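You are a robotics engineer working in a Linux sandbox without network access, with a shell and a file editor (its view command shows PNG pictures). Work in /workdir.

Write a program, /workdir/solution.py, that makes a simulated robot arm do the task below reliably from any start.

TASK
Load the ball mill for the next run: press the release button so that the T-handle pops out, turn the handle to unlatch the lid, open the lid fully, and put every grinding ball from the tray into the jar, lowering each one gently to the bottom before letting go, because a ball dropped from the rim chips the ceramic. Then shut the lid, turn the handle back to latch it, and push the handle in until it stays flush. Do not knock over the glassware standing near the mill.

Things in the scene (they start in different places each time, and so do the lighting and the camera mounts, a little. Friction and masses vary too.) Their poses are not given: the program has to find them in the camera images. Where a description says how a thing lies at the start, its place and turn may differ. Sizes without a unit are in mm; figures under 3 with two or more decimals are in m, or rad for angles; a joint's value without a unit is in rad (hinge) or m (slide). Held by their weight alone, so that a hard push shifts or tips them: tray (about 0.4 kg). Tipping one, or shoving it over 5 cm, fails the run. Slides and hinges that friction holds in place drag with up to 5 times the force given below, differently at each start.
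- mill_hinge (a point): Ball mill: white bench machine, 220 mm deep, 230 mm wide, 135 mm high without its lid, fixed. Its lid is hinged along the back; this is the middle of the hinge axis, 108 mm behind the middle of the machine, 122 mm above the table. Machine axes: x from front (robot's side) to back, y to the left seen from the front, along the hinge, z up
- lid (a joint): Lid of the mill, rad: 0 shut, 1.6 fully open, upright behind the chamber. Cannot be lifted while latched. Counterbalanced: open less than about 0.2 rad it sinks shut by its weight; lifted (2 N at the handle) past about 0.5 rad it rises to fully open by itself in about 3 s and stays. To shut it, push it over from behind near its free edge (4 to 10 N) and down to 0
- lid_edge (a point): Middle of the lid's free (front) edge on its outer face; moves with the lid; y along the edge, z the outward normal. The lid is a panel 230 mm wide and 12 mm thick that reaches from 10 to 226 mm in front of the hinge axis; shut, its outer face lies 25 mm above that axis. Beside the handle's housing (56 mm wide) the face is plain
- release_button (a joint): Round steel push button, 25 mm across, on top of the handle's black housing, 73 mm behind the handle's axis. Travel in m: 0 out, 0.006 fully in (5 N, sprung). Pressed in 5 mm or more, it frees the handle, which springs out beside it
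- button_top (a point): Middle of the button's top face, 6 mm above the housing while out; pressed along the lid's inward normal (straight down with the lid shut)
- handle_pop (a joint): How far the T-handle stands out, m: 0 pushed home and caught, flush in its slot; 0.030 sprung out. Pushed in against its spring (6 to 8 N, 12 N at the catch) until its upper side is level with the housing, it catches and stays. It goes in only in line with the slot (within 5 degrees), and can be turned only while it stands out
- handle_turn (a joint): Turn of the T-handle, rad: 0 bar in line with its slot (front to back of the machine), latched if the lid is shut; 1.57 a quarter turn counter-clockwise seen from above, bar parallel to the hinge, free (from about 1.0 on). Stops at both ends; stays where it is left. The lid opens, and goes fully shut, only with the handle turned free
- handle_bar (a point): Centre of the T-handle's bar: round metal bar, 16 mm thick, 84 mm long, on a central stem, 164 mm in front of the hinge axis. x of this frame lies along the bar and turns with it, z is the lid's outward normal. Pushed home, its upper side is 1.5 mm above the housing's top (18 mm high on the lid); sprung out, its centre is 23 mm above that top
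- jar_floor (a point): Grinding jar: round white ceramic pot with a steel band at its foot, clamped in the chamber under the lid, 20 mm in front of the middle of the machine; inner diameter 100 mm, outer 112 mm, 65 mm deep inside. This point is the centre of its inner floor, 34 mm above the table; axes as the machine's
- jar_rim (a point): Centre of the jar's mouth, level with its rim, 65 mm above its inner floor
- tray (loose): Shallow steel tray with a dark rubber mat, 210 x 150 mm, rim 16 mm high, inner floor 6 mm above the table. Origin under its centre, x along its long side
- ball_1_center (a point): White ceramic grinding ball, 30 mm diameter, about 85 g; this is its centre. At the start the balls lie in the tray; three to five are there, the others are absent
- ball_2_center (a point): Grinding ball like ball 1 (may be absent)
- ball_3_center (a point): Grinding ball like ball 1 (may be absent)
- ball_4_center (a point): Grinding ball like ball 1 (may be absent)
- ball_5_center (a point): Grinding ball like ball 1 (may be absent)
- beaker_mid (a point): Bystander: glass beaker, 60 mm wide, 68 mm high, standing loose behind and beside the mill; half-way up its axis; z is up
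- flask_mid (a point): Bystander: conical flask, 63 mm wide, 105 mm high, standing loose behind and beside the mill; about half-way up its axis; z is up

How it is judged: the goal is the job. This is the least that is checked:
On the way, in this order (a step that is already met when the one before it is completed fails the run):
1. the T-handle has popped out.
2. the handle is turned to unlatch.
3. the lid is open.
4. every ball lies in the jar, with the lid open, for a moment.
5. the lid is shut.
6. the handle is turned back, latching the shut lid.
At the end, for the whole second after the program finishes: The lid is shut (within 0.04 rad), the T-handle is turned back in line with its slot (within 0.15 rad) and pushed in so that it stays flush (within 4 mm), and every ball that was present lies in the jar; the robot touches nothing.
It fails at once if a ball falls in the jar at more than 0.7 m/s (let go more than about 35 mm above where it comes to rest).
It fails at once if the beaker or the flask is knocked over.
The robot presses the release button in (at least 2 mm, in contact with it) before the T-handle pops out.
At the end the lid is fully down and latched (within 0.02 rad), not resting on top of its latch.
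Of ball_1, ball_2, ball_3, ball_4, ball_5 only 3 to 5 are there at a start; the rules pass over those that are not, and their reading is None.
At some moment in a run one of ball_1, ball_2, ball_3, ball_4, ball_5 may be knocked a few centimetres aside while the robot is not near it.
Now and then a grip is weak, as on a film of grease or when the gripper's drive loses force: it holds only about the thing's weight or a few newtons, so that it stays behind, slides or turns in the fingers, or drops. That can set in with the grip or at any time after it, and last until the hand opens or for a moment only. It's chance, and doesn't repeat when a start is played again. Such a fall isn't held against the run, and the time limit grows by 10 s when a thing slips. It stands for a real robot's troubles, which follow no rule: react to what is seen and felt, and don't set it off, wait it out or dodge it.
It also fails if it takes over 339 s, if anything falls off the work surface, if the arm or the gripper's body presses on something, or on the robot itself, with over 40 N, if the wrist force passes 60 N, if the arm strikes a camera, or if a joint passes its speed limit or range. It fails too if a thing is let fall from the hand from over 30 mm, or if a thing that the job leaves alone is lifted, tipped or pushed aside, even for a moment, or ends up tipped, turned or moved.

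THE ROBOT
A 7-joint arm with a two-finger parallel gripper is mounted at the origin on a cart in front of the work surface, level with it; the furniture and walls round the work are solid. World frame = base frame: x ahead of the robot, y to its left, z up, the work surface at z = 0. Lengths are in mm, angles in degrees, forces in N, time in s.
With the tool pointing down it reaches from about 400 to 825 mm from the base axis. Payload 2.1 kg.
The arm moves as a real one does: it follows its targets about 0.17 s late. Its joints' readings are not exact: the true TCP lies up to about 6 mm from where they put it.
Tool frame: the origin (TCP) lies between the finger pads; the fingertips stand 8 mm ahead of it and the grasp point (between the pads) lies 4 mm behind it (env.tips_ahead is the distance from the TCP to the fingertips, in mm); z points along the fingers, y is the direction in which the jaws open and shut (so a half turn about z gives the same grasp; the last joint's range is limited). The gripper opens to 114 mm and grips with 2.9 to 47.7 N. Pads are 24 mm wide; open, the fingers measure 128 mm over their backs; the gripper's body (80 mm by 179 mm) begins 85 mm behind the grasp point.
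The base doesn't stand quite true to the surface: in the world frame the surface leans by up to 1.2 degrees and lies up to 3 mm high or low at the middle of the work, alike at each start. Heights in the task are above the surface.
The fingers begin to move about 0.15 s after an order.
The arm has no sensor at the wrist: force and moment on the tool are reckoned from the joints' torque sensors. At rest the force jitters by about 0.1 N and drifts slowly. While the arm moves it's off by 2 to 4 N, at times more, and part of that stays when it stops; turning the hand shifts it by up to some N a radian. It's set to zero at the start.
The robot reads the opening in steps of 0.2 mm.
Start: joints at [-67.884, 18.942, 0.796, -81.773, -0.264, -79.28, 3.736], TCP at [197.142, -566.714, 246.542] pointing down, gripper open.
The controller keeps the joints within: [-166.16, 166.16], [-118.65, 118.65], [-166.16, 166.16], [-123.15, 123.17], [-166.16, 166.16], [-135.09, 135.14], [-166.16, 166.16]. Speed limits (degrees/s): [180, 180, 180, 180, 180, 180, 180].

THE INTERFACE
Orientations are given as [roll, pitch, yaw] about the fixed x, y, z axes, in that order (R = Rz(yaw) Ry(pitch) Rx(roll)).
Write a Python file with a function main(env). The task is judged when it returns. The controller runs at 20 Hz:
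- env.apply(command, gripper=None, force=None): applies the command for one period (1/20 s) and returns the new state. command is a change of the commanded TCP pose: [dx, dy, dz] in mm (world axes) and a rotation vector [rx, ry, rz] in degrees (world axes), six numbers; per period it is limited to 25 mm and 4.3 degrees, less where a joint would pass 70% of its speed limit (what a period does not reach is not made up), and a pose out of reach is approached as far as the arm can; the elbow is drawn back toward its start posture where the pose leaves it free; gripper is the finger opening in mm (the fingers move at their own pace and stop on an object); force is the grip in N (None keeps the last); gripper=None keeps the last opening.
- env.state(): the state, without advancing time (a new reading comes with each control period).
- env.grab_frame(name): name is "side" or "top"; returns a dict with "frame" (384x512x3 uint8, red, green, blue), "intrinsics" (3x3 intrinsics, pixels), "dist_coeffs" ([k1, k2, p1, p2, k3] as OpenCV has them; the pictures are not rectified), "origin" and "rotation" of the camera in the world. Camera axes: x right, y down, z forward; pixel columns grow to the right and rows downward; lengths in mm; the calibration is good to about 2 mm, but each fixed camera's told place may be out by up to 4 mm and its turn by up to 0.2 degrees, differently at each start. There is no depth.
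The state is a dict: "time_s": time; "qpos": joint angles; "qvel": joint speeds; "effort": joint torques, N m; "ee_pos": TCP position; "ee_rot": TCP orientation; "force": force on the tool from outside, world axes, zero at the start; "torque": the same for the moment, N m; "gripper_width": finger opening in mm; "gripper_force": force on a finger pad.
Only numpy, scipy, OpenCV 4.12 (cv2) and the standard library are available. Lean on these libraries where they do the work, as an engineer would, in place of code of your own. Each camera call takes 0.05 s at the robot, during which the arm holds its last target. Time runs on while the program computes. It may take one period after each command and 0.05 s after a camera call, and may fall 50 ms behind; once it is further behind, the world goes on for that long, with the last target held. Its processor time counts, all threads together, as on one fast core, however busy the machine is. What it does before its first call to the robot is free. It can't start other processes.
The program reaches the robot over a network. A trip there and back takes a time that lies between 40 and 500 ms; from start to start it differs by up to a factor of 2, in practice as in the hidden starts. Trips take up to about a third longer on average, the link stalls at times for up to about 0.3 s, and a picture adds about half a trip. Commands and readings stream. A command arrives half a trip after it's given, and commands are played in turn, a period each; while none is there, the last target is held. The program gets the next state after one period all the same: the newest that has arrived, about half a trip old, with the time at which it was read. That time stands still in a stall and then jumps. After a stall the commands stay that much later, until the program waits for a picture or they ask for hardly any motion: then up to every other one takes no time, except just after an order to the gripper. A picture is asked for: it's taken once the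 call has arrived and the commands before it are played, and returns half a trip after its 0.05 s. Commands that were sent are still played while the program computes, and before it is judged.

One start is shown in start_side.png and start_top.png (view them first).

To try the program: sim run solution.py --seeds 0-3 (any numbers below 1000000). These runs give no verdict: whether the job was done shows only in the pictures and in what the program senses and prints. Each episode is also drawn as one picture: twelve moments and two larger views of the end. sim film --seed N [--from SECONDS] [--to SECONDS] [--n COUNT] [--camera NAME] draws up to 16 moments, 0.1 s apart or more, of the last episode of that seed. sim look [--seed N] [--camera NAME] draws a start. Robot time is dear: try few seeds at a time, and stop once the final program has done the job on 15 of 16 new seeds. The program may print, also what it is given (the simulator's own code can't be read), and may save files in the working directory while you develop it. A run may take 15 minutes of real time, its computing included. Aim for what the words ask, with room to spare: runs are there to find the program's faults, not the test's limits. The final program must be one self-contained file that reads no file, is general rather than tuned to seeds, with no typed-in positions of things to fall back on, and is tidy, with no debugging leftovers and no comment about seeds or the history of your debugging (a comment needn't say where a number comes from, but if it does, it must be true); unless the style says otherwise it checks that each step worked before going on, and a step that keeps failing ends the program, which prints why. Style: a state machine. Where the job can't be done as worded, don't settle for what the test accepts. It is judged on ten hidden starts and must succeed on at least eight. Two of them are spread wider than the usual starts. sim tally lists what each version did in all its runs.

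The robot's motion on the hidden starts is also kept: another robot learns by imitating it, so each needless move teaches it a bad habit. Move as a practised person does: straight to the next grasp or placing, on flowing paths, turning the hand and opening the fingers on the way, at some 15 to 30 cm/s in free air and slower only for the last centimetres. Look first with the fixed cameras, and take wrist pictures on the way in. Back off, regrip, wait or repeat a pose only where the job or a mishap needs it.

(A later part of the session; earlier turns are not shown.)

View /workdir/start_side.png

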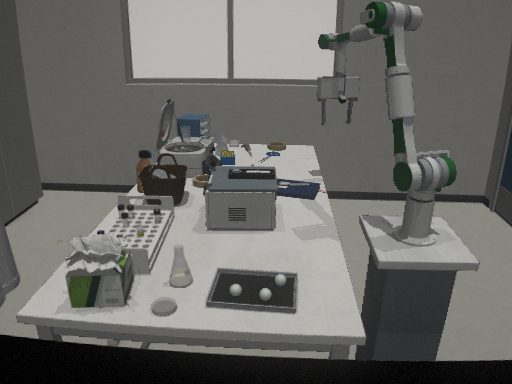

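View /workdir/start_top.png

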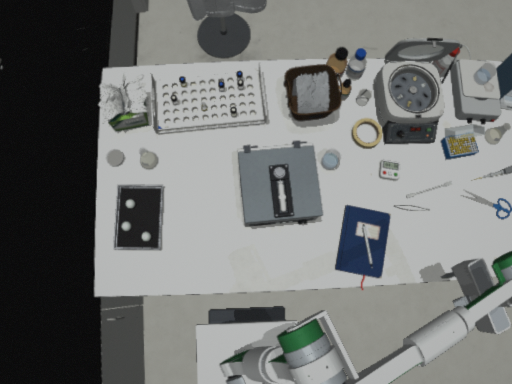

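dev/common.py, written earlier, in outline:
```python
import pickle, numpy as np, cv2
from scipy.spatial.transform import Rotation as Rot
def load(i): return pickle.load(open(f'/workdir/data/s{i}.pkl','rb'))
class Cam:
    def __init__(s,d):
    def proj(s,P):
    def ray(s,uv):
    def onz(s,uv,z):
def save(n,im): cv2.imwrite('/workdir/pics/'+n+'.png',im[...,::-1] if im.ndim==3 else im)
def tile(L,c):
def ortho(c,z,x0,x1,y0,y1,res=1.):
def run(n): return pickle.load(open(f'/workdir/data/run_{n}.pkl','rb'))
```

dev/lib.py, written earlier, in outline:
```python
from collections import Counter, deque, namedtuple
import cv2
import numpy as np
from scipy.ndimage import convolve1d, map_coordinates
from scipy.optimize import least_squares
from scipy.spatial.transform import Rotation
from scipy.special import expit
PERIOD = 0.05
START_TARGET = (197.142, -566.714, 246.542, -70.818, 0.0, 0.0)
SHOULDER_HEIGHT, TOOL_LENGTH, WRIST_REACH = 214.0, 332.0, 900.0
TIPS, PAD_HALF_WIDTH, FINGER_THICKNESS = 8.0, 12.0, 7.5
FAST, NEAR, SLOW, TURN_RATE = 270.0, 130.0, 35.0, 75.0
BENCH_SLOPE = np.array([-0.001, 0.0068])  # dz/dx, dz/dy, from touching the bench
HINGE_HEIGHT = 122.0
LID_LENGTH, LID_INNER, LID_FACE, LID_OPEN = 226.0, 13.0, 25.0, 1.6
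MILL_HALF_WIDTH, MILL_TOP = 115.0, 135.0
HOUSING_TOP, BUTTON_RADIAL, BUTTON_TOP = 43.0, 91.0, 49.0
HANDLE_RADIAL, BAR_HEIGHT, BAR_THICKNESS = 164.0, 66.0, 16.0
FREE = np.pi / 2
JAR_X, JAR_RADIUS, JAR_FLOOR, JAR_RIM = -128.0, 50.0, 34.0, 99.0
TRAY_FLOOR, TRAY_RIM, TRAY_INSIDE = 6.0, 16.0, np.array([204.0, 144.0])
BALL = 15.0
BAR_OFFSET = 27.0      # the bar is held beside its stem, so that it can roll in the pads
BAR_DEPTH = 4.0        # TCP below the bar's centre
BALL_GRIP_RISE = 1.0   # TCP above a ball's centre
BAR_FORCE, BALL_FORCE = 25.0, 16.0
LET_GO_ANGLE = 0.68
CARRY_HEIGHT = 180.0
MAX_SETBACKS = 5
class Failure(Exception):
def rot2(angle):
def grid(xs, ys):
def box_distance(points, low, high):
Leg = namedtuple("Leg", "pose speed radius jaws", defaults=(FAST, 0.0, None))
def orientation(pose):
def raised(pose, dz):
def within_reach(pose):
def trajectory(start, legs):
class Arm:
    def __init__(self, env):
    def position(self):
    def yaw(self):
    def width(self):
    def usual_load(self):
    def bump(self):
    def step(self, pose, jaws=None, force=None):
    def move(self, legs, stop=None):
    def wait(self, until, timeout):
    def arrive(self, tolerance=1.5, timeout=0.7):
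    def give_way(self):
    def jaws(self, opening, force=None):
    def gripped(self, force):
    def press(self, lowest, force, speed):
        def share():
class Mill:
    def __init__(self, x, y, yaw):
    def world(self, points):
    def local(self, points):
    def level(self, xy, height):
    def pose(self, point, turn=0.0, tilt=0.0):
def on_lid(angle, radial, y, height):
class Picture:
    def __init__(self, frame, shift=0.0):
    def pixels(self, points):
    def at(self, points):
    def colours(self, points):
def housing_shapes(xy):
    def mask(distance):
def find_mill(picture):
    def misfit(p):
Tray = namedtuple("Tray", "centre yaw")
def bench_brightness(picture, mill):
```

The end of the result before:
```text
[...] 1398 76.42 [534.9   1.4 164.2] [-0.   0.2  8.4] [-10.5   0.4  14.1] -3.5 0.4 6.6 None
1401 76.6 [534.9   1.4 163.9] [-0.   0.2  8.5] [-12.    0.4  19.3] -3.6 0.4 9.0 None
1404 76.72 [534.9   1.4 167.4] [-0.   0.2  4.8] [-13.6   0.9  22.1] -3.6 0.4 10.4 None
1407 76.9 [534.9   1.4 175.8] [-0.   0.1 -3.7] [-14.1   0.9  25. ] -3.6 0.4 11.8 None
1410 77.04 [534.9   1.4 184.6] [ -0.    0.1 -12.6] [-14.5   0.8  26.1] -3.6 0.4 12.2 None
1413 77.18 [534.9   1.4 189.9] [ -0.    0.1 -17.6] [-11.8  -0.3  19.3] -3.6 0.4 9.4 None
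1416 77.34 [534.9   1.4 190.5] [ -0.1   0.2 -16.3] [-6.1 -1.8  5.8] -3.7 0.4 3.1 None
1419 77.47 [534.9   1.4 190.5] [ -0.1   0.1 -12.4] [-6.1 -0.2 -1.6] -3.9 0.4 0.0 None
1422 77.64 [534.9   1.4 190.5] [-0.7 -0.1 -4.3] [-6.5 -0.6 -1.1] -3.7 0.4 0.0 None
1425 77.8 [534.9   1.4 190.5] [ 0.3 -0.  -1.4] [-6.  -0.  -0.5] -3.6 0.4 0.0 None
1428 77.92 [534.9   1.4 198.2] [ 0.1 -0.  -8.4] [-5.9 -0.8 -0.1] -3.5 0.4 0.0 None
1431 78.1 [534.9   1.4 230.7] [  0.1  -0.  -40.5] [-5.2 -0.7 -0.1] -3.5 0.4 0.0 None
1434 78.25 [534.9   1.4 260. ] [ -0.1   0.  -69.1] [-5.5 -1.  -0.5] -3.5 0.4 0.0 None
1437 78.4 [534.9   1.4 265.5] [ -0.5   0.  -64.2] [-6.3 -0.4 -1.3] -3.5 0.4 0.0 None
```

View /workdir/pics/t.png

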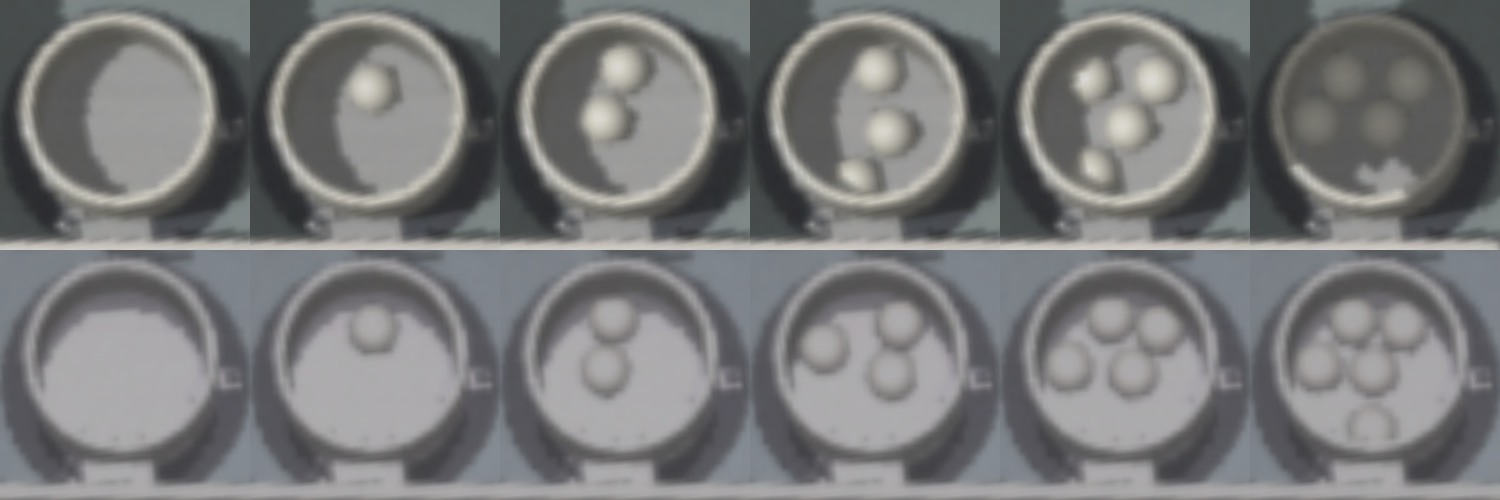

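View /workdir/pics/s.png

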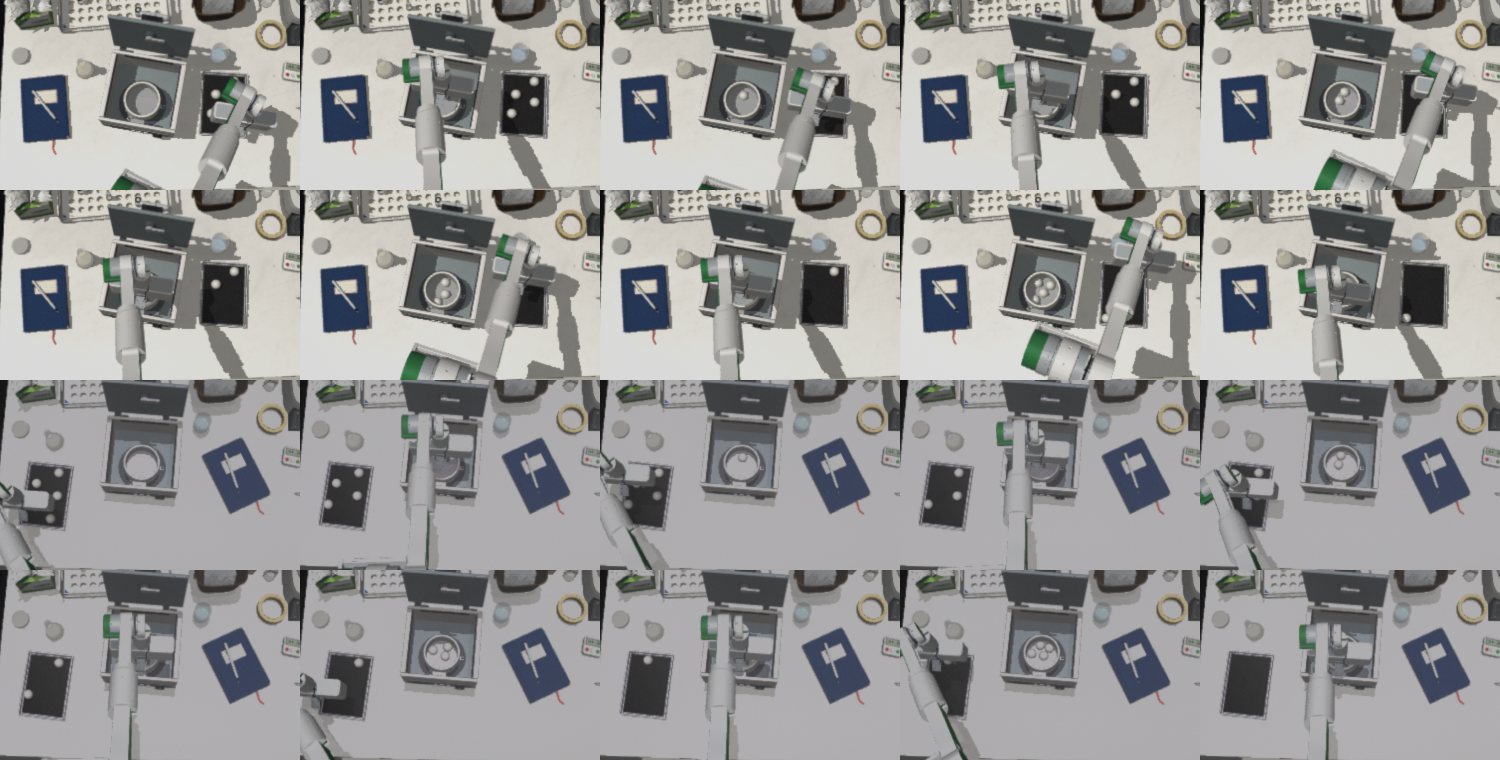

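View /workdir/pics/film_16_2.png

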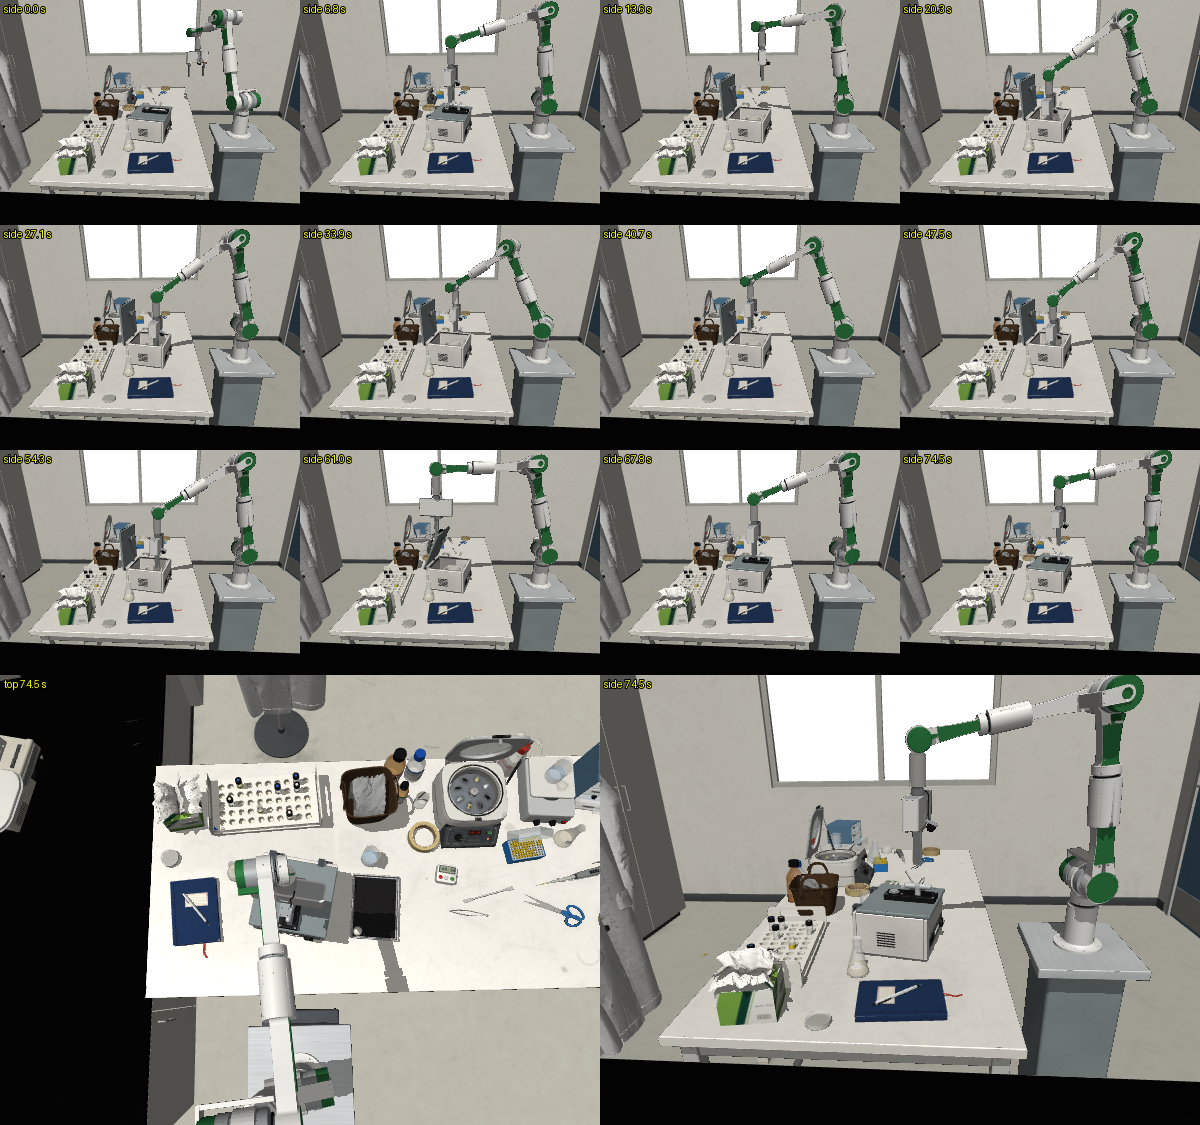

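```bash
cd /workdir/dev; cat > jar.py <<'E'
from common import *
from lib import *
def directions(image):
    g=cv2.GaussianBlur(np.log(image+5),(0,0),1.2);gx,gy=np.gradient(g)
    n=np.hypot(np.hypot(gx,gy),0.004);return gx/n,gy/n
def ballness(picture,pts,visible,sample=None):
    im=picture.at(pts);gx,gy=directions(im)
    off=grid(np.arange(-16,17),np.arange(-16,17));r=np.linalg.norm(off,axis=-1);w=np.float32((r>6)&(r<15))
    t=-off/(r[...,None]+1e-6) if sample is None else sample
    f=lambda a,k:cv2.filter2D(np.float32(a),-1,np.float32(k))
    return (f(gx*visible,t[...,0]*w)+f(gy*visible,t[...,1]*w))/(f(visible,w)+.15*w.sum())*1.15
if __name__=='__main__':
  J=[]
  for n,sh in ((18085435272,(-3.6,-4.3,1.4)),(18084097071,(-1.2,-1.9,1.4))):
    L,P=run(n);p0=Picture(P[0]);m=find_mill(p0);tr=find_tray(p0,m);bs=balls_in_tray(p0,m,tr)
    for k,p in enumerate(P[1::2]):
        p=Picture(p);off=grid(np.arange(-60,61),np.arange(-60,61));loc=np.insert(off+(JAR_X,0),2,49,axis=-1)
        eye=m.local(p.origin);rim=loc+(eye-loc)*(50/(eye[2]-49));vis=np.linalg.norm(rim[...,:2]-(JAR_X,0),axis=-1)<48
        s=ballness(p,m.world(loc),vis)*(np.linalg.norm(off,axis=-1)<37)
        pk=peaks(s,.2,25);print(k,[(off[i].tolist(),round(float(s[i]),2)) for i in pk])
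        im=cv2.resize(p.colours(m.world(loc)).astype('u1'),None,fx=2,fy=2,interpolation=cv2.INTER_CUBIC)
        for i in pk[:k]: cv2.circle(im,(2*i[1],2*i[0]),30,(0,255,0))
        J.append(im[::-1,::-1])
  save('t',tile(J,6))
  L,P=run(18085435272);dump(L,44,47,2);dump(L,51,53.5,2)
E
python3 jar.py
```

View /workdir/pics/t.png

```text
0 [([36.0, -6.0], 0.49), ([6.0, 15.0], 0.48), ([-22.0, 7.0], 0.39), ([7.0, -21.0], 0.2)]
1 [([23.0, 5.0], 0.97), ([-6.0, 13.0], 0.48), ([28.0, -24.0], 0.36), ([3.0, -20.0], 0.26)]
2 [([35.0, 3.0], 0.98), ([5.0, 15.0], 0.97), ([-23.0, 6.0], 0.53), ([8.0, -18.0], 0.44)]
3 [([34.0, 1.0], 0.98), ([-4.0, -6.0], 0.96), ([-33.0, 13.0], 0.81), ([19.0, -27.0], 0.48), ([-32.0, -17.0], 0.48), ([8.0, 16.0], 0.39)]
4 [([28.0, -17.0], 0.98), ([0.0, 2.0], 0.98), ([29.0, 22.0], 0.95), ([-28.0, 20.0], 0.77), ([-32.0, -10.0], 0.32)]
5 [([2.0, 36.0], 0.98), ([29.0, 19.0], 0.98), ([27.0, -20.0], 0.98), ([1.0, -4.0], 0.98), ([-34.0, -13.0], 0.73)]
0 [([27.0, -24.0], 0.41), ([18.0, 32.0], 0.39), ([31.0, 3.0], 0.36), ([4.0, -35.0], 0.35)]
1 [([32.0, 2.0], 0.82), ([25.0, -25.0], 0.54), ([23.0, 28.0], 0.53), ([2.0, -35.0], 0.32), ([-1.0, 36.0], 0.27), ([1.0, 0.0], 0.23)]
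2 [([36.0, 8.0], 0.89), ([20.0, 31.0], 0.65), ([5.0, 10.0], 0.55), ([29.0, -20.0], 0.53), ([8.0, -34.0], 0.37), ([-5.0, 36.0], 0.35), ([-26.0, 17.0], 0.29)]
3 [([33.0, -15.0], 0.9), ([18.0, 32.0], 0.82), ([10.0, -33.0], 0.65), ([2.0, -9.0], 0.62), ([34.0, 12.0], 0.61), ([-24.0, -24.0], 0.36), ([-8.0, 17.0], 0.35), ([-28.0, 1.0], 0.24)]
4 [([31.0, -20.0], 0.94), ([36.0, 8.0], 0.85), ([7.0, 36.0], 0.81), ([4.0, -4.0], 0.64), ([2.0, -33.0], 0.61), ([-18.0, 17.0], 0.35), ([-21.0, -23.0], 0.3)]
5 [([33.0, -16.0], 0.94), ([34.0, 14.0], 0.89), ([7.0, 36.0], 0.85), ([5.0, 2.0], 0.76), ([-35.0, 3.0], 0.62), ([7.0, -33.0], 0.53), ([-22.0, 29.0], 0.52), ([-17.0, -21.0], 0.37)]
804 44.08 [497.    8.3 135.9] [ 12.5 -52.3  43.9] [ 1.1  1.2 -1.8] -12.4 29.0 16.0 None
806 44.17 [496.8   9.  122.9] [  7.8 -38.7  55. ] [ 0.6  1.6 -1.4] -12.2 29.0 16.0 None
808 44.27 [496.8   9.1 109.9] [  5.8 -28.2  62.8] [0.7 0.5 0.2] -12.5 29.0 16.0 None
810 44.39 [496.8   9.2  97. ] [  3.4 -12.9  65.8] [-0.8  1.  -0.5] -12.1 29.0 16.0 None
812 44.47 [496.8   9.3  85.4] [ 2.  -6.2 69.2] [-0.3  1.5 -0.5] -11.9 29.0 16.0 None
814 44.59 [496.8   9.3  77.9] [ 0.6 -0.8 60.8] [ 0.5  2.5 -0.1] -11.8 29.0 16.0 None
816 44.69 [496.8   9.4  73.7] [ 0.4  0.1 51.7] [ 0.4  1.4 -0.7] -11.8 29.0 16.0 None
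818 44.77 [496.8   9.4  70.2] [ 0.2 -0.  44.2] [0.1 1.5 0.5] -11.9 29.0 16.0 None
820 44.88 [496.8   9.4  66.7] [ 0.2 -0.3 33.6] [-0.4  1.7  0. ] -11.9 29.0 16.0 None
822 44.98 [496.8   9.4  63.2] [ 0.1 -0.3 26.6] [-0.4  1.3 -0.2] -11.9 29.0 16.0 None
824 45.09 [496.7   9.5  59.7] [-0.  -0.2 20.6] [ 0.4  2.  -0.8] -12.0 29.0 16.0 None
826 45.19 [496.8   9.5  56.3] [ 2.1 -3.6 20.8] [ 0.5 -1.5  8.6] -11.6 29.0 16.0 None
828 45.29 [497.9   9.3  53.6] [ 1.4 -6.9 19.2] [-0.2 -0.9  5.4] -12.3 29.0 16.4 None
830 45.39 [501.    8.6  52.4] [ 0.5 -7.1 18.2] [ 1.5 -0.7 11.7] -12.0 29.0 18.3 None
832 45.49 [505.3   7.7  52.2] [-1.  -6.5 16.9] [ 2.  -1.9 13.5] -12.5 29.0 21.6 None
834 45.49 [509.7   6.8  52. ] [-5.4 -5.6 17.1] [ 2.  -1.9 13.5] -12.5 29.0 21.6 None
836 45.7 [514.1   5.8  51.8] [-5.8 -5.8 12. ] [ 5.  -4.  12.7] -12.6 29.0 24.9 None
838 45.78 [518.2   5.   51.6] [-8.5 -5.9  9.4] [ 7.6 -4.  10. ] -12.5 29.0 24.5 None
840 45.89 [520.6   4.5  51.5] [-9.5 -6.5  6.4] [ 7.3 -3.9  6. ] -12.6 29.0 23.5 None
842 45.99 [521.2   4.3  51.5] [-8.  -4.9  4. ] [ 7.9 -2.4  1.3] -12.6 29.0 20.8 None
844 46.09 [521.2   4.3  51.5] [-8.2 -4.7  1.7] [ 4.5 -2.5  1.6] -12.4 29.0 16.6 None
846 46.17 [521.2   4.3  51.5] [-7.5 -4.1  0.2] [ 2.3 -1.5  0.4] -12.1 29.0 16.0 None
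848 46.28 [521.2   4.3  51.5] [-6.  -2.9 -0.5] [-0.  -0.4  2.3] -11.9 29.0 16.0 None
850 46.38 [521.2   4.3  51.5] [-4.8 -1.6 -0.5] [-0.   0.9  2.8] -11.9 29.0 16.0 None
852 46.49 [521.2   4.3  51.5] [-3.8 -0.7 -0.5] [-1.8  0.2  4.9] -11.8 29.0 17.6 None
854 46.59 [521.2   4.3  51.5] [-3.7 -0.8 -0.5] [-3.4  0.3  4.3] -11.9 29.0 18.0 None
856 46.67 [521.2   4.3  51.5] [-3.6 -0.8 -0.5] [-4.2  0.6  4.9] -12.0 29.0 18.4 None
858 46.79 [521.2   4.3  51.5] [-3.5 -0.8 -0.6] [-4.3  0.6  5.2] -12.0 29.0 18.4 34
926 51.11 [ 588.6 -294.8   21.4] [ 0.  -0.1  0.1] [-0.1  2.7  1. ] -12.0 40.6 0.0 None
928 51.22 [ 588.6 -294.8   21.4] [ 0.  -0.1  0.1] [-0.1  2.9  0.8] -12.0 26.7 0.0 None
930 51.32 [ 588.6 -294.8   21.4] [ 0.  -0.   0.1] [0.  2.9 0.8] -12.0 13.3 0.0 None
932 51.42 [ 588.6 -294.8   21.4] [ 0.  0. -0.] [-0.   2.5  0.8] -12.0 2.2 0.0 None
934 51.52 [ 588.6 -294.8   21.4] [-0.   0.  -0.2] [0.7 2.7 1.1] -11.9 0.4 0.0 None
936 51.62 [ 588.6 -294.8   21.5] [-0.1  0.  -0.5] [0.4 2.6 1.2] -11.9 0.4 0.0 None
938 51.68 [ 588.6 -294.8   23.7] [-0.1  0.1 -2.8] [0.2 2.5 1. ] -11.9 0.4 0.0 None
940 51.81 [ 588.6 -294.9   31.4] [ -0.2   0.1 -10.8] [0.1 2.5 0.6] -12.0 0.4 0.0 None
942 51.89 [ 588.6 -295.    48.7] [ -0.3   0.2 -28.4] [-0.1  2.6  0.6] -12.0 0.4 0.0 None
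944 51.98 [ 588.7 -295.1   73.9] [ -0.3   0.4 -53.6] [-0.   2.4  1. ] -12.0 0.4 0.0 None
946 52.12 [ 588.6 -294.9  100.8] [ -1.5   0.8 -78.3] [ 1.5  2.  -0. ] -11.9 0.4 0.0 None
948 52.18 [ 587.7 -292.2  127.3] [  -2.4   -1.2 -100. ] [ 0.5  2.5 -2. ] -12.0 0.4 0.0 None
950 52.31 [ 584.9 -282.9  151.2] [   0.2  -10.5 -103.1] [-0.6  1.4 -1. ] -12.0 0.4 0.0 None
952 52.41 [ 579.5 -265.3  168.4] [  8.3 -29.4 -96.8] [-0.4  2.1 -1.3] -12.0 0.4 0.0 None
954 52.52 [ 572.3 -241.9  177.1] [ 15.4 -52.3 -77.6] [ 0.1  1.2 -0.5] -12.0 0.4 0.0 None
956 52.61 [ 564.6 -216.4  179.7] [ 21.7 -75.9 -57.6] [ 0.3  1.1 -1.1] -12.1 0.4 0.0 None
958 52.72 [ 556.7 -190.6  180.1] [ 24.6 -95.3 -33.6] [-1.5  0.1 -0.6] -12.5 0.4 0.0 None
960 52.81 [ 548.8 -164.8  180.3] [  31.  -106.4  -16.1] [ 0.8 -0.3 -0.8] -12.4 0.4 0.0 None
962 52.9 [ 540.9 -139.   180.5] [  33.4 -112.3   -6.2] [ 0.1  0.7 -0.5] -12.4 0.4 0.0 None
964 52.99 [ 533.1 -113.2  180.7] [  34.4 -115.4   -1.6] [ 1.3  0.3 -0.4] -12.4 0.4 0.0 None
966 53.11 [525.2 -87.3 180.8] [  33.6 -111.     0.5] [0.5 1.3 0.6] -12.5 0.4 0.0 None
968 53.23 [517.3 -61.5 180.9] [  33.  -105.4    1.2] [0.3 0.5 0.1] -12.4 0.4 0.0 None
970 53.31 [509.6 -36.  179.4] [  34.4 -108.9    3. ] [0.  2.5 0.1] -12.5 0.4 0.0 None
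972 53.42 [502.8 -13.9 173.1] [  32.7 -103.2    9.6] [ 1.6  1.2 -1.1] -12.6 0.4 0.0 None
974 53.49 [498.6  -0.1 162.4] [ 31.  -97.6  20.4] [ 0.7  0.7 -0.7] -12.6 0.4 0.0 None
```

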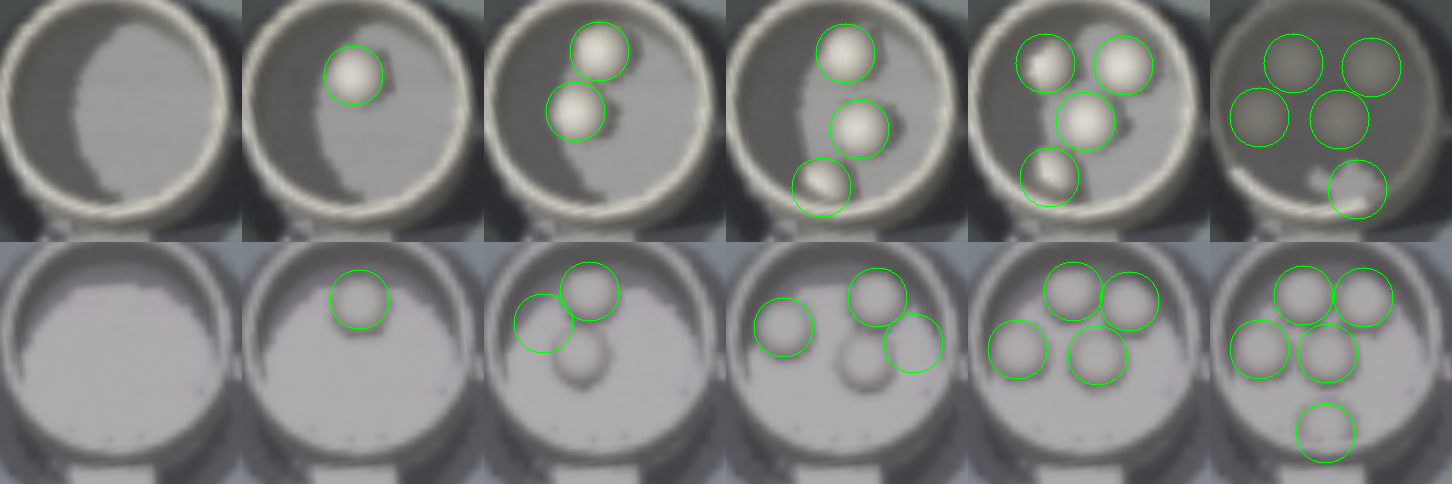

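```bash
cd /workdir/dev; sed -i 's/(r>6)&(r<15)/(r>3)\&(r<12)/' jar.py; sed -i 's/;dump(L,44.*//' jar.py; python3 jar.py; cat > pack2.py <<'E'
import numpy as np
from scipy.optimize import minimize
def cons(p,n):
    p=p.reshape(n,3);o=[]
    for i,(X,Y,G) in enumerate(p):
        c,s=np.cos(G),np.sin(G);u=X*c+Y*s;v=-X*s+Y*c
        o+=[50-np.hypot(u+a*12,v+b*22.5) for a in(1,-1) for b in(1,-1)]
        for b in p[:i]:
            dx,dy=b[0]-X,b[1]-Y;u=dx*c+dy*s;v=abs(-dx*s+dy*c)
            o+=[np.hypot(dx,dy)-30+2,np.hypot(max(abs(u)-12,0),max(abs(v-18.5)-3.5,0))-15]
    return np.array(o)
rng=np.random.default_rng(0)
for n in (4,5):
  R=[]
  for t in range(60 if n==4 else 400):
    x=np.r_[np.c_[rng.uniform(-28,28,(n,2)),rng.uniform(-1.5,1.5,n)].ravel(),-5]
    r=minimize(lambda x:-x[-1],x,constraints=dict(type='ineq',fun=lambda x:cons(x[:-1],n)-x[-1]),method='SLSQP',options=dict(maxiter=80))
    R.append((cons(r.x[:-1],n).min(),r.x[:-1].reshape(n,3)))
  R.sort(key=lambda r:-r[0]);last=99
  for m,p in R:
    if last-m>.1 and m>R[0][0]-2.5:
      last=m;a=np.arctan2(p[-1,1],p[-1,0])-np.pi;c,s=np.cos(a),np.sin(a)
      print(n,round(m,2),[(round(x*c+y*s),round(-x*s+y*c),round((np.degrees(g-a)+90)%180-90)) for x,y,g in p])
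E
time python3 pack2.py
```

```text
0 [([31.0, 5.0], 0.44), ([-26.0, 6.0], 0.43), ([-1.0, 17.0], 0.42), ([30.0, -21.0], 0.32)]
1 [([23.0, 6.0], 0.99), ([0.0, 17.0], 0.53), ([29.0, -22.0], 0.49), ([-26.0, 6.0], 0.39), ([0.0, -11.0], 0.32)]
2 [([35.0, 4.0], 0.98), ([4.0, 16.0], 0.98), ([-22.0, 6.0], 0.54), ([12.0, -14.0], 0.42)]
3 [([-3.0, -5.0], 0.99), ([33.0, 2.0], 0.98), ([-30.0, 13.0], 0.9), ([11.0, 16.0], 0.41), ([14.0, -27.0], 0.37), ([-33.0, -15.0], 0.31)]
4 [([0.0, 2.0], 0.99), ([28.0, -16.0], 0.99), ([27.0, 23.0], 0.96), ([-25.0, 19.0], 0.91), ([4.0, -28.0], 0.42), ([-26.0, -7.0], 0.35)]
5 [([27.0, -20.0], 0.97), ([29.0, 19.0], 0.97), ([2.0, 36.0], 0.97), ([1.0, -4.0], 0.97), ([-35.0, -11.0], 0.66), ([-25.0, 12.0], 0.25)]
0 [([22.0, -28.0], 0.38), ([14.0, 34.0], 0.36), ([33.0, 0.0], 0.36), ([-2.0, -36.0], 0.28)]
1 [([30.0, 2.0], 0.95), ([25.0, -23.0], 0.54), ([22.0, 26.0], 0.52), ([3.0, -36.0], 0.32), ([4.0, -2.0], 0.27), ([-1.0, 36.0], 0.21)]
2 [([36.0, 8.0], 0.96), ([5.0, 12.0], 0.93), ([29.0, -17.0], 0.56), ([7.0, -36.0], 0.36), ([-3.0, 36.0], 0.36), ([-22.0, 19.0], 0.27), ([-5.0, -11.0], 0.24)]
3 [([33.0, -14.0], 0.96), ([18.0, 32.0], 0.95), ([2.0, -9.0], 0.94), ([32.0, 11.0], 0.69), ([13.0, -32.0], 0.68), ([-3.0, 16.0], 0.38), ([-17.0, -28.0], 0.33), ([-26.0, -4.0], 0.27)]
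4 [([30.0, -20.0], 0.96), ([35.0, 9.0], 0.95), ([7.0, 35.0], 0.94), ([3.0, -4.0], 0.93), ([8.0, -36.0], 0.57), ([-13.0, 16.0], 0.4), ([-15.0, -26.0], 0.27), ([-29.0, -4.0], 0.22)]
5 [([34.0, 14.0], 0.96), ([31.0, -16.0], 0.95), ([4.0, 2.0], 0.94), ([7.0, 35.0], 0.94), ([-31.0, 2.0], 0.85), ([12.0, -34.0], 0.56), ([-17.0, 23.0], 0.48), ([-14.0, -17.0], 0.35)]
4 4.21 [(28, 0, 0), (3, 21, -59), (3, -21, 59), (-28, 0, 0)]
4 3.78 [(1, -28, -87), (28, 3, 5), (2, 21, -17), (-28, 0, 0)]
4 3.52 [(9, 27, 73), (22, -1, -84), (-1, -24, 63), (-22, 0, -41)]
4 3.39 [(23, 0, 90), (2, 23, -67), (2, -23, 67), (-29, 0, 0)]
4 3.29 [(28, -7, -15), (0, -22, 46), (7, 28, 75), (-22, 0, -38)]
4 3.11 [(1, 23, -2), (21, -1, -68), (1, -24, 68), (-29, 0, 0)]
4 2.98 [(-1, 29, -88), (1, -23, 2), (29, 2, 3), (-29, 0, 0)]
4 2.81 [(-1, -29, 87), (23, 3, -30), (0, 24, -62), (-29, 0, 0)]
4 2.66 [(0, -30, 90), (6, 29, 78), (16, 0, 90), (-23, 0, -90)]
4 2.39 [(11, -21, 29), (27, 14, 27), (-2, 23, 2), (-22, 0, 56)]
4 2.19 [(0, 0, 40), (22, 21, 44), (-1, -30, 87), (-30, 0, 0)]
4 1.93 [(23, -7, 72), (-3, -23, 11), (11, 20, -47), (-23, 0, -57)]
4 1.79 [(23, -7, 74), (-2, -23, 13), (-2, 23, 43), (-31, 0, 0)]
5 2.19 [(0, 0, -47), (-3, -30, 84), (30, 6, 11), (-3, 30, -84), (-30, 0, 0)]
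5 1.98 [(27, 15, 29), (-9, -29, 73), (-12, 28, -67), (17, -13, 51), (-22, 0, 89)]
5 1.83 [(-12, -28, 67), (16, -18, 40), (22, 11, 59), (-12, 28, -67), (-22, 0, -90)]
5 1.72 [(23, -20, -40), (-1, 31, -89), (21, 10, -65), (-6, -23, -13), (-24, 0, -32)]
5 1.62 [(26, 17, 34), (20, -12, -81), (-13, 28, -65), (-13, -28, 65), (-23, 0, -90)]
5 1.44 [(-14, -28, 64), (31, 5, 10), (7, 23, -18), (14, -19, 37), (-23, 0, -51)]
5 1.3 [(-14, 28, -63), (1, -31, -89), (31, -5, -9), (14, 19, -37), (-23, 0, 52)]
5 1.19 [(27, -16, -31), (21, 13, -60), (-1, -25, -2), (-12, 29, -67), (-16, 0, -78)]
5 1.09 [(-6, 31, -79), (-4, -25, -8), (4, 3, -85), (30, -9, -16), (-31, 0, 0)]
5 0.97 [(-6, -31, 78), (-3, 7, -4), (23, -13, -4), (19, 25, 53), (-32, 0, 0)]
5 0.86 [(25, 20, 38), (24, -20, -40), (-4, -25, -10), (-14, 28, -64), (-19, 0, -80)]
5 0.75 [(25, -20, -39), (-14, -29, 64), (25, 20, 39), (-14, 29, -64), (-11, 0, -90)]
5 0.64 [(20, 25, 51), (25, -3, 82), (5, -24, 25), (-9, 24, 20), (-24, 0, 45)]
5 0.53 [(19, -26, -55), (25, 2, -86), (-5, -10, -13), (-5, 24, 57), (-32, 0, 0)]
5 0.4 [(21, -14, 56), (-5, -25, 43), (-5, 12, 46), (23, 23, 45), (-32, 0, 0)]
5 0.3 [(23, 23, 45), (-8, -24, -18), (-17, 28, -59), (28, -16, -30), (-22, 0, -81)]
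5 0.17 [(20, 26, 53), (3, -26, 8), (24, -6, 64), (-20, 26, -52), (-8, 0, -45)]
5 0.05 [(-6, -25, -13), (20, -15, 43), (-6, 32, -80), (-5, 4, -68), (-33, 0, 0)]
5 -0.09 [(25, -21, -39), (-2, 26, 5), (25, 7, -70), (-2, -26, -5), (-12, 0, 90)]
5 -0.2 [(-19, -27, 56), (9, -25, 20), (2, 26, -4), (26, -2, 32), (-25, 0, -56)]

real	0m16.760s
user	0m17.215s
sys	0m0.032s
```

```bash
cd /workdir/dev; python3 -c "
from jar import *
for i in range(12):
  p=Picture(load(i)['top']);m=find_mill(p);tr=find_tray(p,m);o=[]
  for b in balls_in_tray(p,m,tr):
    off=grid(np.arange(-30,31),np.arange(-30,31));s=ballness(p,m.level(off+b[:2],21),np.ones((61,61)))[20:41,20:41]
    k=peaks(s,.1,30)[0];o.append((k[0]-10,k[1]-10,round(float(s[k]),2),int(p.at(m.world([b]))[0])))
  print(i,o,bench_brightness(p,m).round())
L,P=run(18085435272);dump(L,49.8,51.2,2);dump(L,11,14.3,3);dump(L,59,64,4)
L,P=run(18084097071);dump(L,12,15,3)
"
```

```text
0 [(0, 0, 0.99, 187), (0, 1, 0.99, 185), (1, 0, 0.99, 184), (1, 0, 0.99, 187)] 190.0
1 [(1, -3, 0.99, 173), (1, -3, 0.98, 174), (0, -3, 0.99, 172), (1, -3, 0.98, 173)] 182.0
2 [(1, 1, 0.99, 202), (1, 2, 0.99, 201), (0, 2, 0.99, 200), (0, 2, 0.99, 200), (2, 1, 0.99, 200)] 200.0
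3 [(0, -2, 0.99, 186), (0, -1, 0.99, 186), (0, -1, 0.99, 187), (1, -1, 0.99, 187), (1, -1, 0.99, 187)] 192.0
4 [(1, -2, 0.97, 188), (1, -2, 0.97, 188), (1, -2, 0.95, 182), (2, -2, 0.98, 188)] 189.0
5 [(1, 1, 0.95, 192), (1, 1, 0.96, 192), (1, 1, 0.96, 192)] 193.0
6 [(1, 2, 0.96, 167), (1, 1, 0.96, 168), (0, 3, 0.95, 167), (1, 1, 0.95, 167), (1, 2, 0.97, 168)] 168.0
7 [(1, -2, 0.99, 162), (2, -2, 0.99, 160), (2, -2, 0.99, 159), (1, -1, 0.99, 161)] 165.0
8 [(0, 2, 0.94, 194), (0, 2, 0.93, 194), (0, 2, 0.94, 195)] 195.0
9 [(2, 2, 0.97, 198), (2, 1, 0.98, 197), (2, 2, 0.97, 198)] 200.0
10 [(0, -3, 0.99, 203), (1, -2, 0.99, 204), (1, -2, 0.99, 204), (0, -1, 0.99, 206)] 190.0
11 [(2, 4, 0.98, 184), (2, 4, 0.98, 181), (2, 4, 0.98, 183), (2, 5, 0.98, 179), (3, 4, 0.98, 184)] 189.0
908 49.81 [ 588.6 -294.9   43.9] [ 2.7  0.1 73.2] [0.3 2.3 0.7] -12.0 47.9 0.0 None
910 49.91 [ 588.6 -294.8   39.4] [ 3.4 -1.1 58. ] [0.3 1.4 0.2] -11.9 47.9 0.0 None
912 49.98 [ 588.6 -294.8   35.9] [ 3.6 -1.2 46.7] [0.1 1.  1.4] -11.9 47.9 0.0 None
914 50.11 [ 588.6 -294.8   32.4] [ 3.5 -0.8 29. ] [0.5 1.7 0.5] -11.9 47.9 0.0 None
916 50.21 [ 588.6 -294.8   28.9] [ 2.5  0.2 20.7] [0.7 1.2 0.1] -11.8 47.9 0.0 None
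918 50.31 [ 588.6 -294.8   25.4] [ 2.1  1.1 17.2] [-0.6  3.   1.2] -11.8 47.9 0.0 None
920 50.42 [ 588.6 -294.8   22.7] [ 1.5  1.  14.7] [-0.7  2.5  1.1] -11.8 47.9 0.0 None
922 50.51 [ 588.6 -294.8   21.5] [ 0.9  0.4 12.2] [0.4 1.6 1.1] -11.9 47.9 0.0 None
924 50.6 [ 588.6 -294.8   21.4] [0.5 0.1 8.8] [ 0.6  1.5 -0.4] -11.9 47.9 0.0 None
926 51.11 [ 588.6 -294.8   21.4] [ 0.  -0.1  0.1] [-0.1  2.7  1. ] -12.0 40.6 0.0 None
213 11.07 [532.5 -27.  256.6] [-37.   12.6 -41.6] [-6.7  3.2 -2.1] 78.3 15.7 25.0 None
216 11.22 [545.4 -29.8 266.2] [-41.   13.4 -37.9] [-9.7  2.2 -0.4] 78.4 15.7 25.0 None
219 11.39 [555.1 -31.9 272.5] [-39.  13. -30.] [-10.9   2.7   1. ] 78.4 15.7 25.0 None
222 11.53 [556.9 -32.3 273.6] [-30.3  11.1 -20.5] [-11.    2.7   1.9] 78.4 15.7 25.0 None
225 11.7 [556.9 -32.3 273.6] [-15.4   7.8  -8.1] [-11.    1.8   5.8] 78.5 15.7 25.0 None
228 11.84 [557.8 -33.7 281.2] [-6.8  7.1 -9.6] [-8.2  3.5  6.8] 78.4 15.7 25.0 None
231 11.98 [561.4 -39.8 313.1] [ -6.4  12.4 -39.2] [-7.8  2.8  7.1] 78.4 15.7 25.0 None
234 12.14 [562.1 -53.9 347.9] [ -0.8  26.4 -75.3] [-1.1  2.5 -0.7] 78.7 26.5 0.6 None
237 12.29 [552.1 -81.4 358.6] [  7.5  50.4 -77.9] [-2.4  2.4 -1.5] 78.4 27.9 0.3 None
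240 12.45 [ 537.3 -111.2  349.5] [ 22.9  72.4 -36.8] [-4.3  3.4  0.5] 78.1 27.9 0.0 None
243 12.57 [ 522.  -140.6  337.8] [40.4 89.2  2.5] [-2.6  3.4 -0.5] 75.5 27.9 0.0 None
246 12.73 [ 506.8 -170.1  326.1] [47.6 91.6 31.1] [-1.1  3.6  0.4] 67.2 41.6 0.0 None
249 12.88 [ 491.6 -199.5  314.4] [49.3 91.5 38.4] [-1.2  4.2 -0.4] 56.7 47.7 0.0 None
252 13.03 [ 476.3 -229.   302. ] [50.5 93.  41.1] [-0.7  3.7  0.1] 46.3 47.9 0.0 None
255 13.18 [ 461.7 -257.2  283.3] [50.  91.6 48.4] [-1.4  3.4  0.3] 35.1 47.9 0.0 None
258 13.33 [ 451.5 -276.8  256.8] [44.3 80.  62.6] [-0.5  2.3 -0.4] 23.2 47.9 0.0 None
261 13.49 [ 447.2 -284.9  228.2] [32.7 56.9 77.5] [0.1 3.5 0.9] 11.4 47.9 0.0 None
264 13.64 [ 446.1 -286.7  198.5] [19.3 30.7 88.6] [1.3 2.7 0.8] 0.6 47.9 0.0 None
267 13.78 [ 446.  -286.5  168.5] [ 8.2 10.8 96.7] [0.5 1.9 0.5] -6.7 47.9 0.0 None
270 13.94 [ 446.  -286.3  138.5] [ 2.5  0.9 97.2] [-0.2  2.   0.3] -10.6 47.9 0.0 None
273 14.08 [ 445.9 -286.1  108.5] [ 0.2 -3.3 99.5] [0.4 1.6 1. ] -11.9 47.9 0.0 None
276 14.24 [ 445.9 -285.9   78.5] [-0.1 -3.8 97.9] [-0.5  1.4  0.3] -12.3 47.9 0.0 None
1068 59.06 [617.3  59.5 382.3] [-34.9  92.7 -48.1] [-1.7  4.2  0.2] 48.4 0.4 0.0 None
1072 59.27 [665.9  41.1 386.4] [-72.8  61.7 -26.4] [-3.6  3.6  0.1] 62.5 0.4 0.0 None
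1076 59.48 [707.2  32.3 376.1] [-90.1  28.2   5.3] [-5.1  2.8 -0.5] 73.7 0.4 0.0 None
1080 59.67 [713.9  31.1 351.4] [-53.4   6.7  35.3] [-3.1  2.6  0.4] 76.9 0.4 0.0 None
1084 59.84 [701.2  33.9 334.6] [-4.4 -0.6 43.8] [-4.   2.1  1.3] 77.8 0.4 0.0 None
1088 60.08 [672.7  39.9 334.7] [40.4 -9.1 19. ] [-4.2  2.1  1.2] 78.0 0.4 0.0 None
1092 60.27 [643.5  46.1 333.2] [ 59.1 -13.9   1.5] [-2.9  1.2 -1.2] 78.0 0.4 0.0 None
1096 60.48 [614.8  52.2 327.4] [ 67.4 -16.3   8.3] [5.2 2.2 1.9] 77.5 0.4 3.8 None
1100 60.67 [587.2  58.1 317.3] [ 67.  -16.2  18.5] [5.  3.4 3.4] 77.5 0.4 3.9 None
1104 60.87 [561.4  63.7 303.2] [ 64.7 -15.8  28.8] [2.8 1.4 6.9] 77.5 0.4 3.7 None
1108 61.08 [537.9  68.8 285.4] [ 58.4 -14.4  37.7] [0.  1.7 8.5] 77.5 0.4 3.4 None
1112 61.27 [517.3  73.3 264.2] [ 53.1 -13.4  45.8] [0.  2.6 8.3] 77.6 0.4 3.0 None
1116 61.48 [499.9  77.1 240.2] [ 44.6 -11.6  50.7] [-1.7  1.5  7.6] 77.6 0.4 2.7 None
1120 61.66 [486.   80.2 213.8] [ 36.9 -10.   57. ] [-2.4  2.4  5.3] 77.5 0.4 2.2 None
1124 61.88 [474.3  82.9 186.5] [28.  -8.  57.8] [-3.6  1.9  6.1] 77.6 0.4 1.9 None
1128 62.06 [467.4  84.5 169.9] [21.3 -6.5 50. ] [-2.9  2.1  3.7] 77.7 0.4 1.6 None
1132 62.24 [467.   84.5 167.1] [11.6 -4.3 27.7] [-2.4  2.2  2.7] 77.6 0.4 1.2 None
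1136 62.45 [467.   84.5 163.1] [ 3.7 -2.3 11.2] [-1.2  1.4  0.4] 77.7 0.4 0.3 None
1140 62.67 [467.   84.5 159.1] [0.  2.3 9.4] [-3.8  1.   1.4] 78.3 0.4 0.1 None
1144 62.88 [467.   84.5 155.1] [-0.1  1.1  9.1] [-2.8  2.6 -0.1] 78.1 0.4 0.1 None
1148 63.08 [467.   84.5 151.1] [-0.3  0.2  8.5] [-3.2  3.7  1.5] 78.1 0.4 0.1 None
1152 63.27 [467.   84.5 148.1] [-0.5 -0.   8.7] [-3.7  3.8  7.9] 78.1 0.4 3.4 None
1156 63.47 [467.   84.5 150.1] [-0.6 -0.   6.2] [-7.2  3.  19.3] 78.1 0.4 9.1 None
1160 63.67 [467.2  84.2 178.1] [ -0.7   0.3 -22.3] [-10.6   2.2  28.5] 78.1 0.4 13.8 None
1164 63.87 [472.2  74.5 209.6] [ -4.6   9.8 -53.7] [-7.7  2.3 23.9] 78.3 3.3 11.9 None
231 12.08 [614.4  23.1 274. ] [-42.5   4.5 -30.9] [-14.3  -7.    1.6] 87.0 15.9 25.0 None
234 12.22 [614.4  23.1 274. ] [-31.1   3.7 -19.6] [-14.2  -6.9   3.8] 87.0 15.9 25.0 None
237 12.36 [615.7  24.1 281.6] [-20.7   1.9 -17.4] [-14.2  -7.7   6. ] 87.1 15.9 25.0 None
240 12.53 [620.6  28.6 313.6] [-13.1  -3.5 -40.7] [-12.1  -7.6   8. ] 87.1 15.9 25.0 None
243 12.69 [622.1  41.  349.1] [-10.  -16.2 -73.7] [-11.6  -7.3   5.4] 87.1 15.9 25.0 None
246 12.84 [608.9  69.6 361.7] [  8.2 -46.2 -88.1] [-8.1 -7.8 -0.2] 87.3 25.7 0.0 None
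249 12.98 [588.3 103.  354.4] [ 29.2 -79.9 -75.9] [-6.4 -8.1 -0.4] 86.9 27.9 0.2 None
252 13.12 [567.3 136.3 344.6] [  55.3 -112.6  -46.3] [-0.2 -9.2 -2.7] 86.0 27.9 0.7 None
255 13.29 [546.3 169.5 334.8] [  75.8 -133.1    3.8] [-6.2 -9.7  0.2] 84.2 27.9 0.0 None
258 13.42 [525.3 202.7 325. ] [  90.  -146.1   31.6] [-7.1 -9.2  0.6] 79.3 36.3 0.0 None
261 13.58 [504.3 235.9 315.2] [  91.9 -143.    42.1] [-7.1 -7.9  1. ] 69.7 47.5 0.0 None
264 13.72 [483.3 269.1 305.2] [  93.3 -142.7   44.6] [-6.1 -6.8  0.5] 60.9 47.9 0.0 None
267 13.88 [463.1 301.1 292. ] [  92.7 -141.6   48.4] [-7.8 -7.2  1.3] 51.1 47.9 0.0 None
270 14.03 [447.3 326.1 269.7] [  87.5 -133.3   61.1] [-8.3 -5.2  0.4] 41.3 47.9 0.0 None
273 14.18 [439.7 338.3 242.3] [  72.7 -110.1   78.2] [-7.3 -4.  -0.1] 31.0 47.9 0.0 None
276 14.32 [437.4 342.1 212.9] [ 56.3 -84.3  98.8] [-7.1 -3.   0.4] 22.2 47.9 0.0 None
279 14.47 [437.1 342.7 182.9] [ 36.1 -52.2 116.7] [-7.2 -3.3  0.1] 12.5 47.9 0.0 None
282 14.59 [437.1 342.9 152.9] [ 21.1 -28.5 131.4] [-7.  -1.4  1. ] 5.5 47.9 0.0 None
285 14.59 [437.1 343.1 122.9] [ 21.1 -28.7 161.4] [-7.  -1.4  1. ] 5.5 47.9 0.0 None
288 14.94 [437.  343.4  92.9] [  2.9  -0.1 131.6] [-6.6 -0.3  1.5] -2.9 47.9 0.0 None
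```

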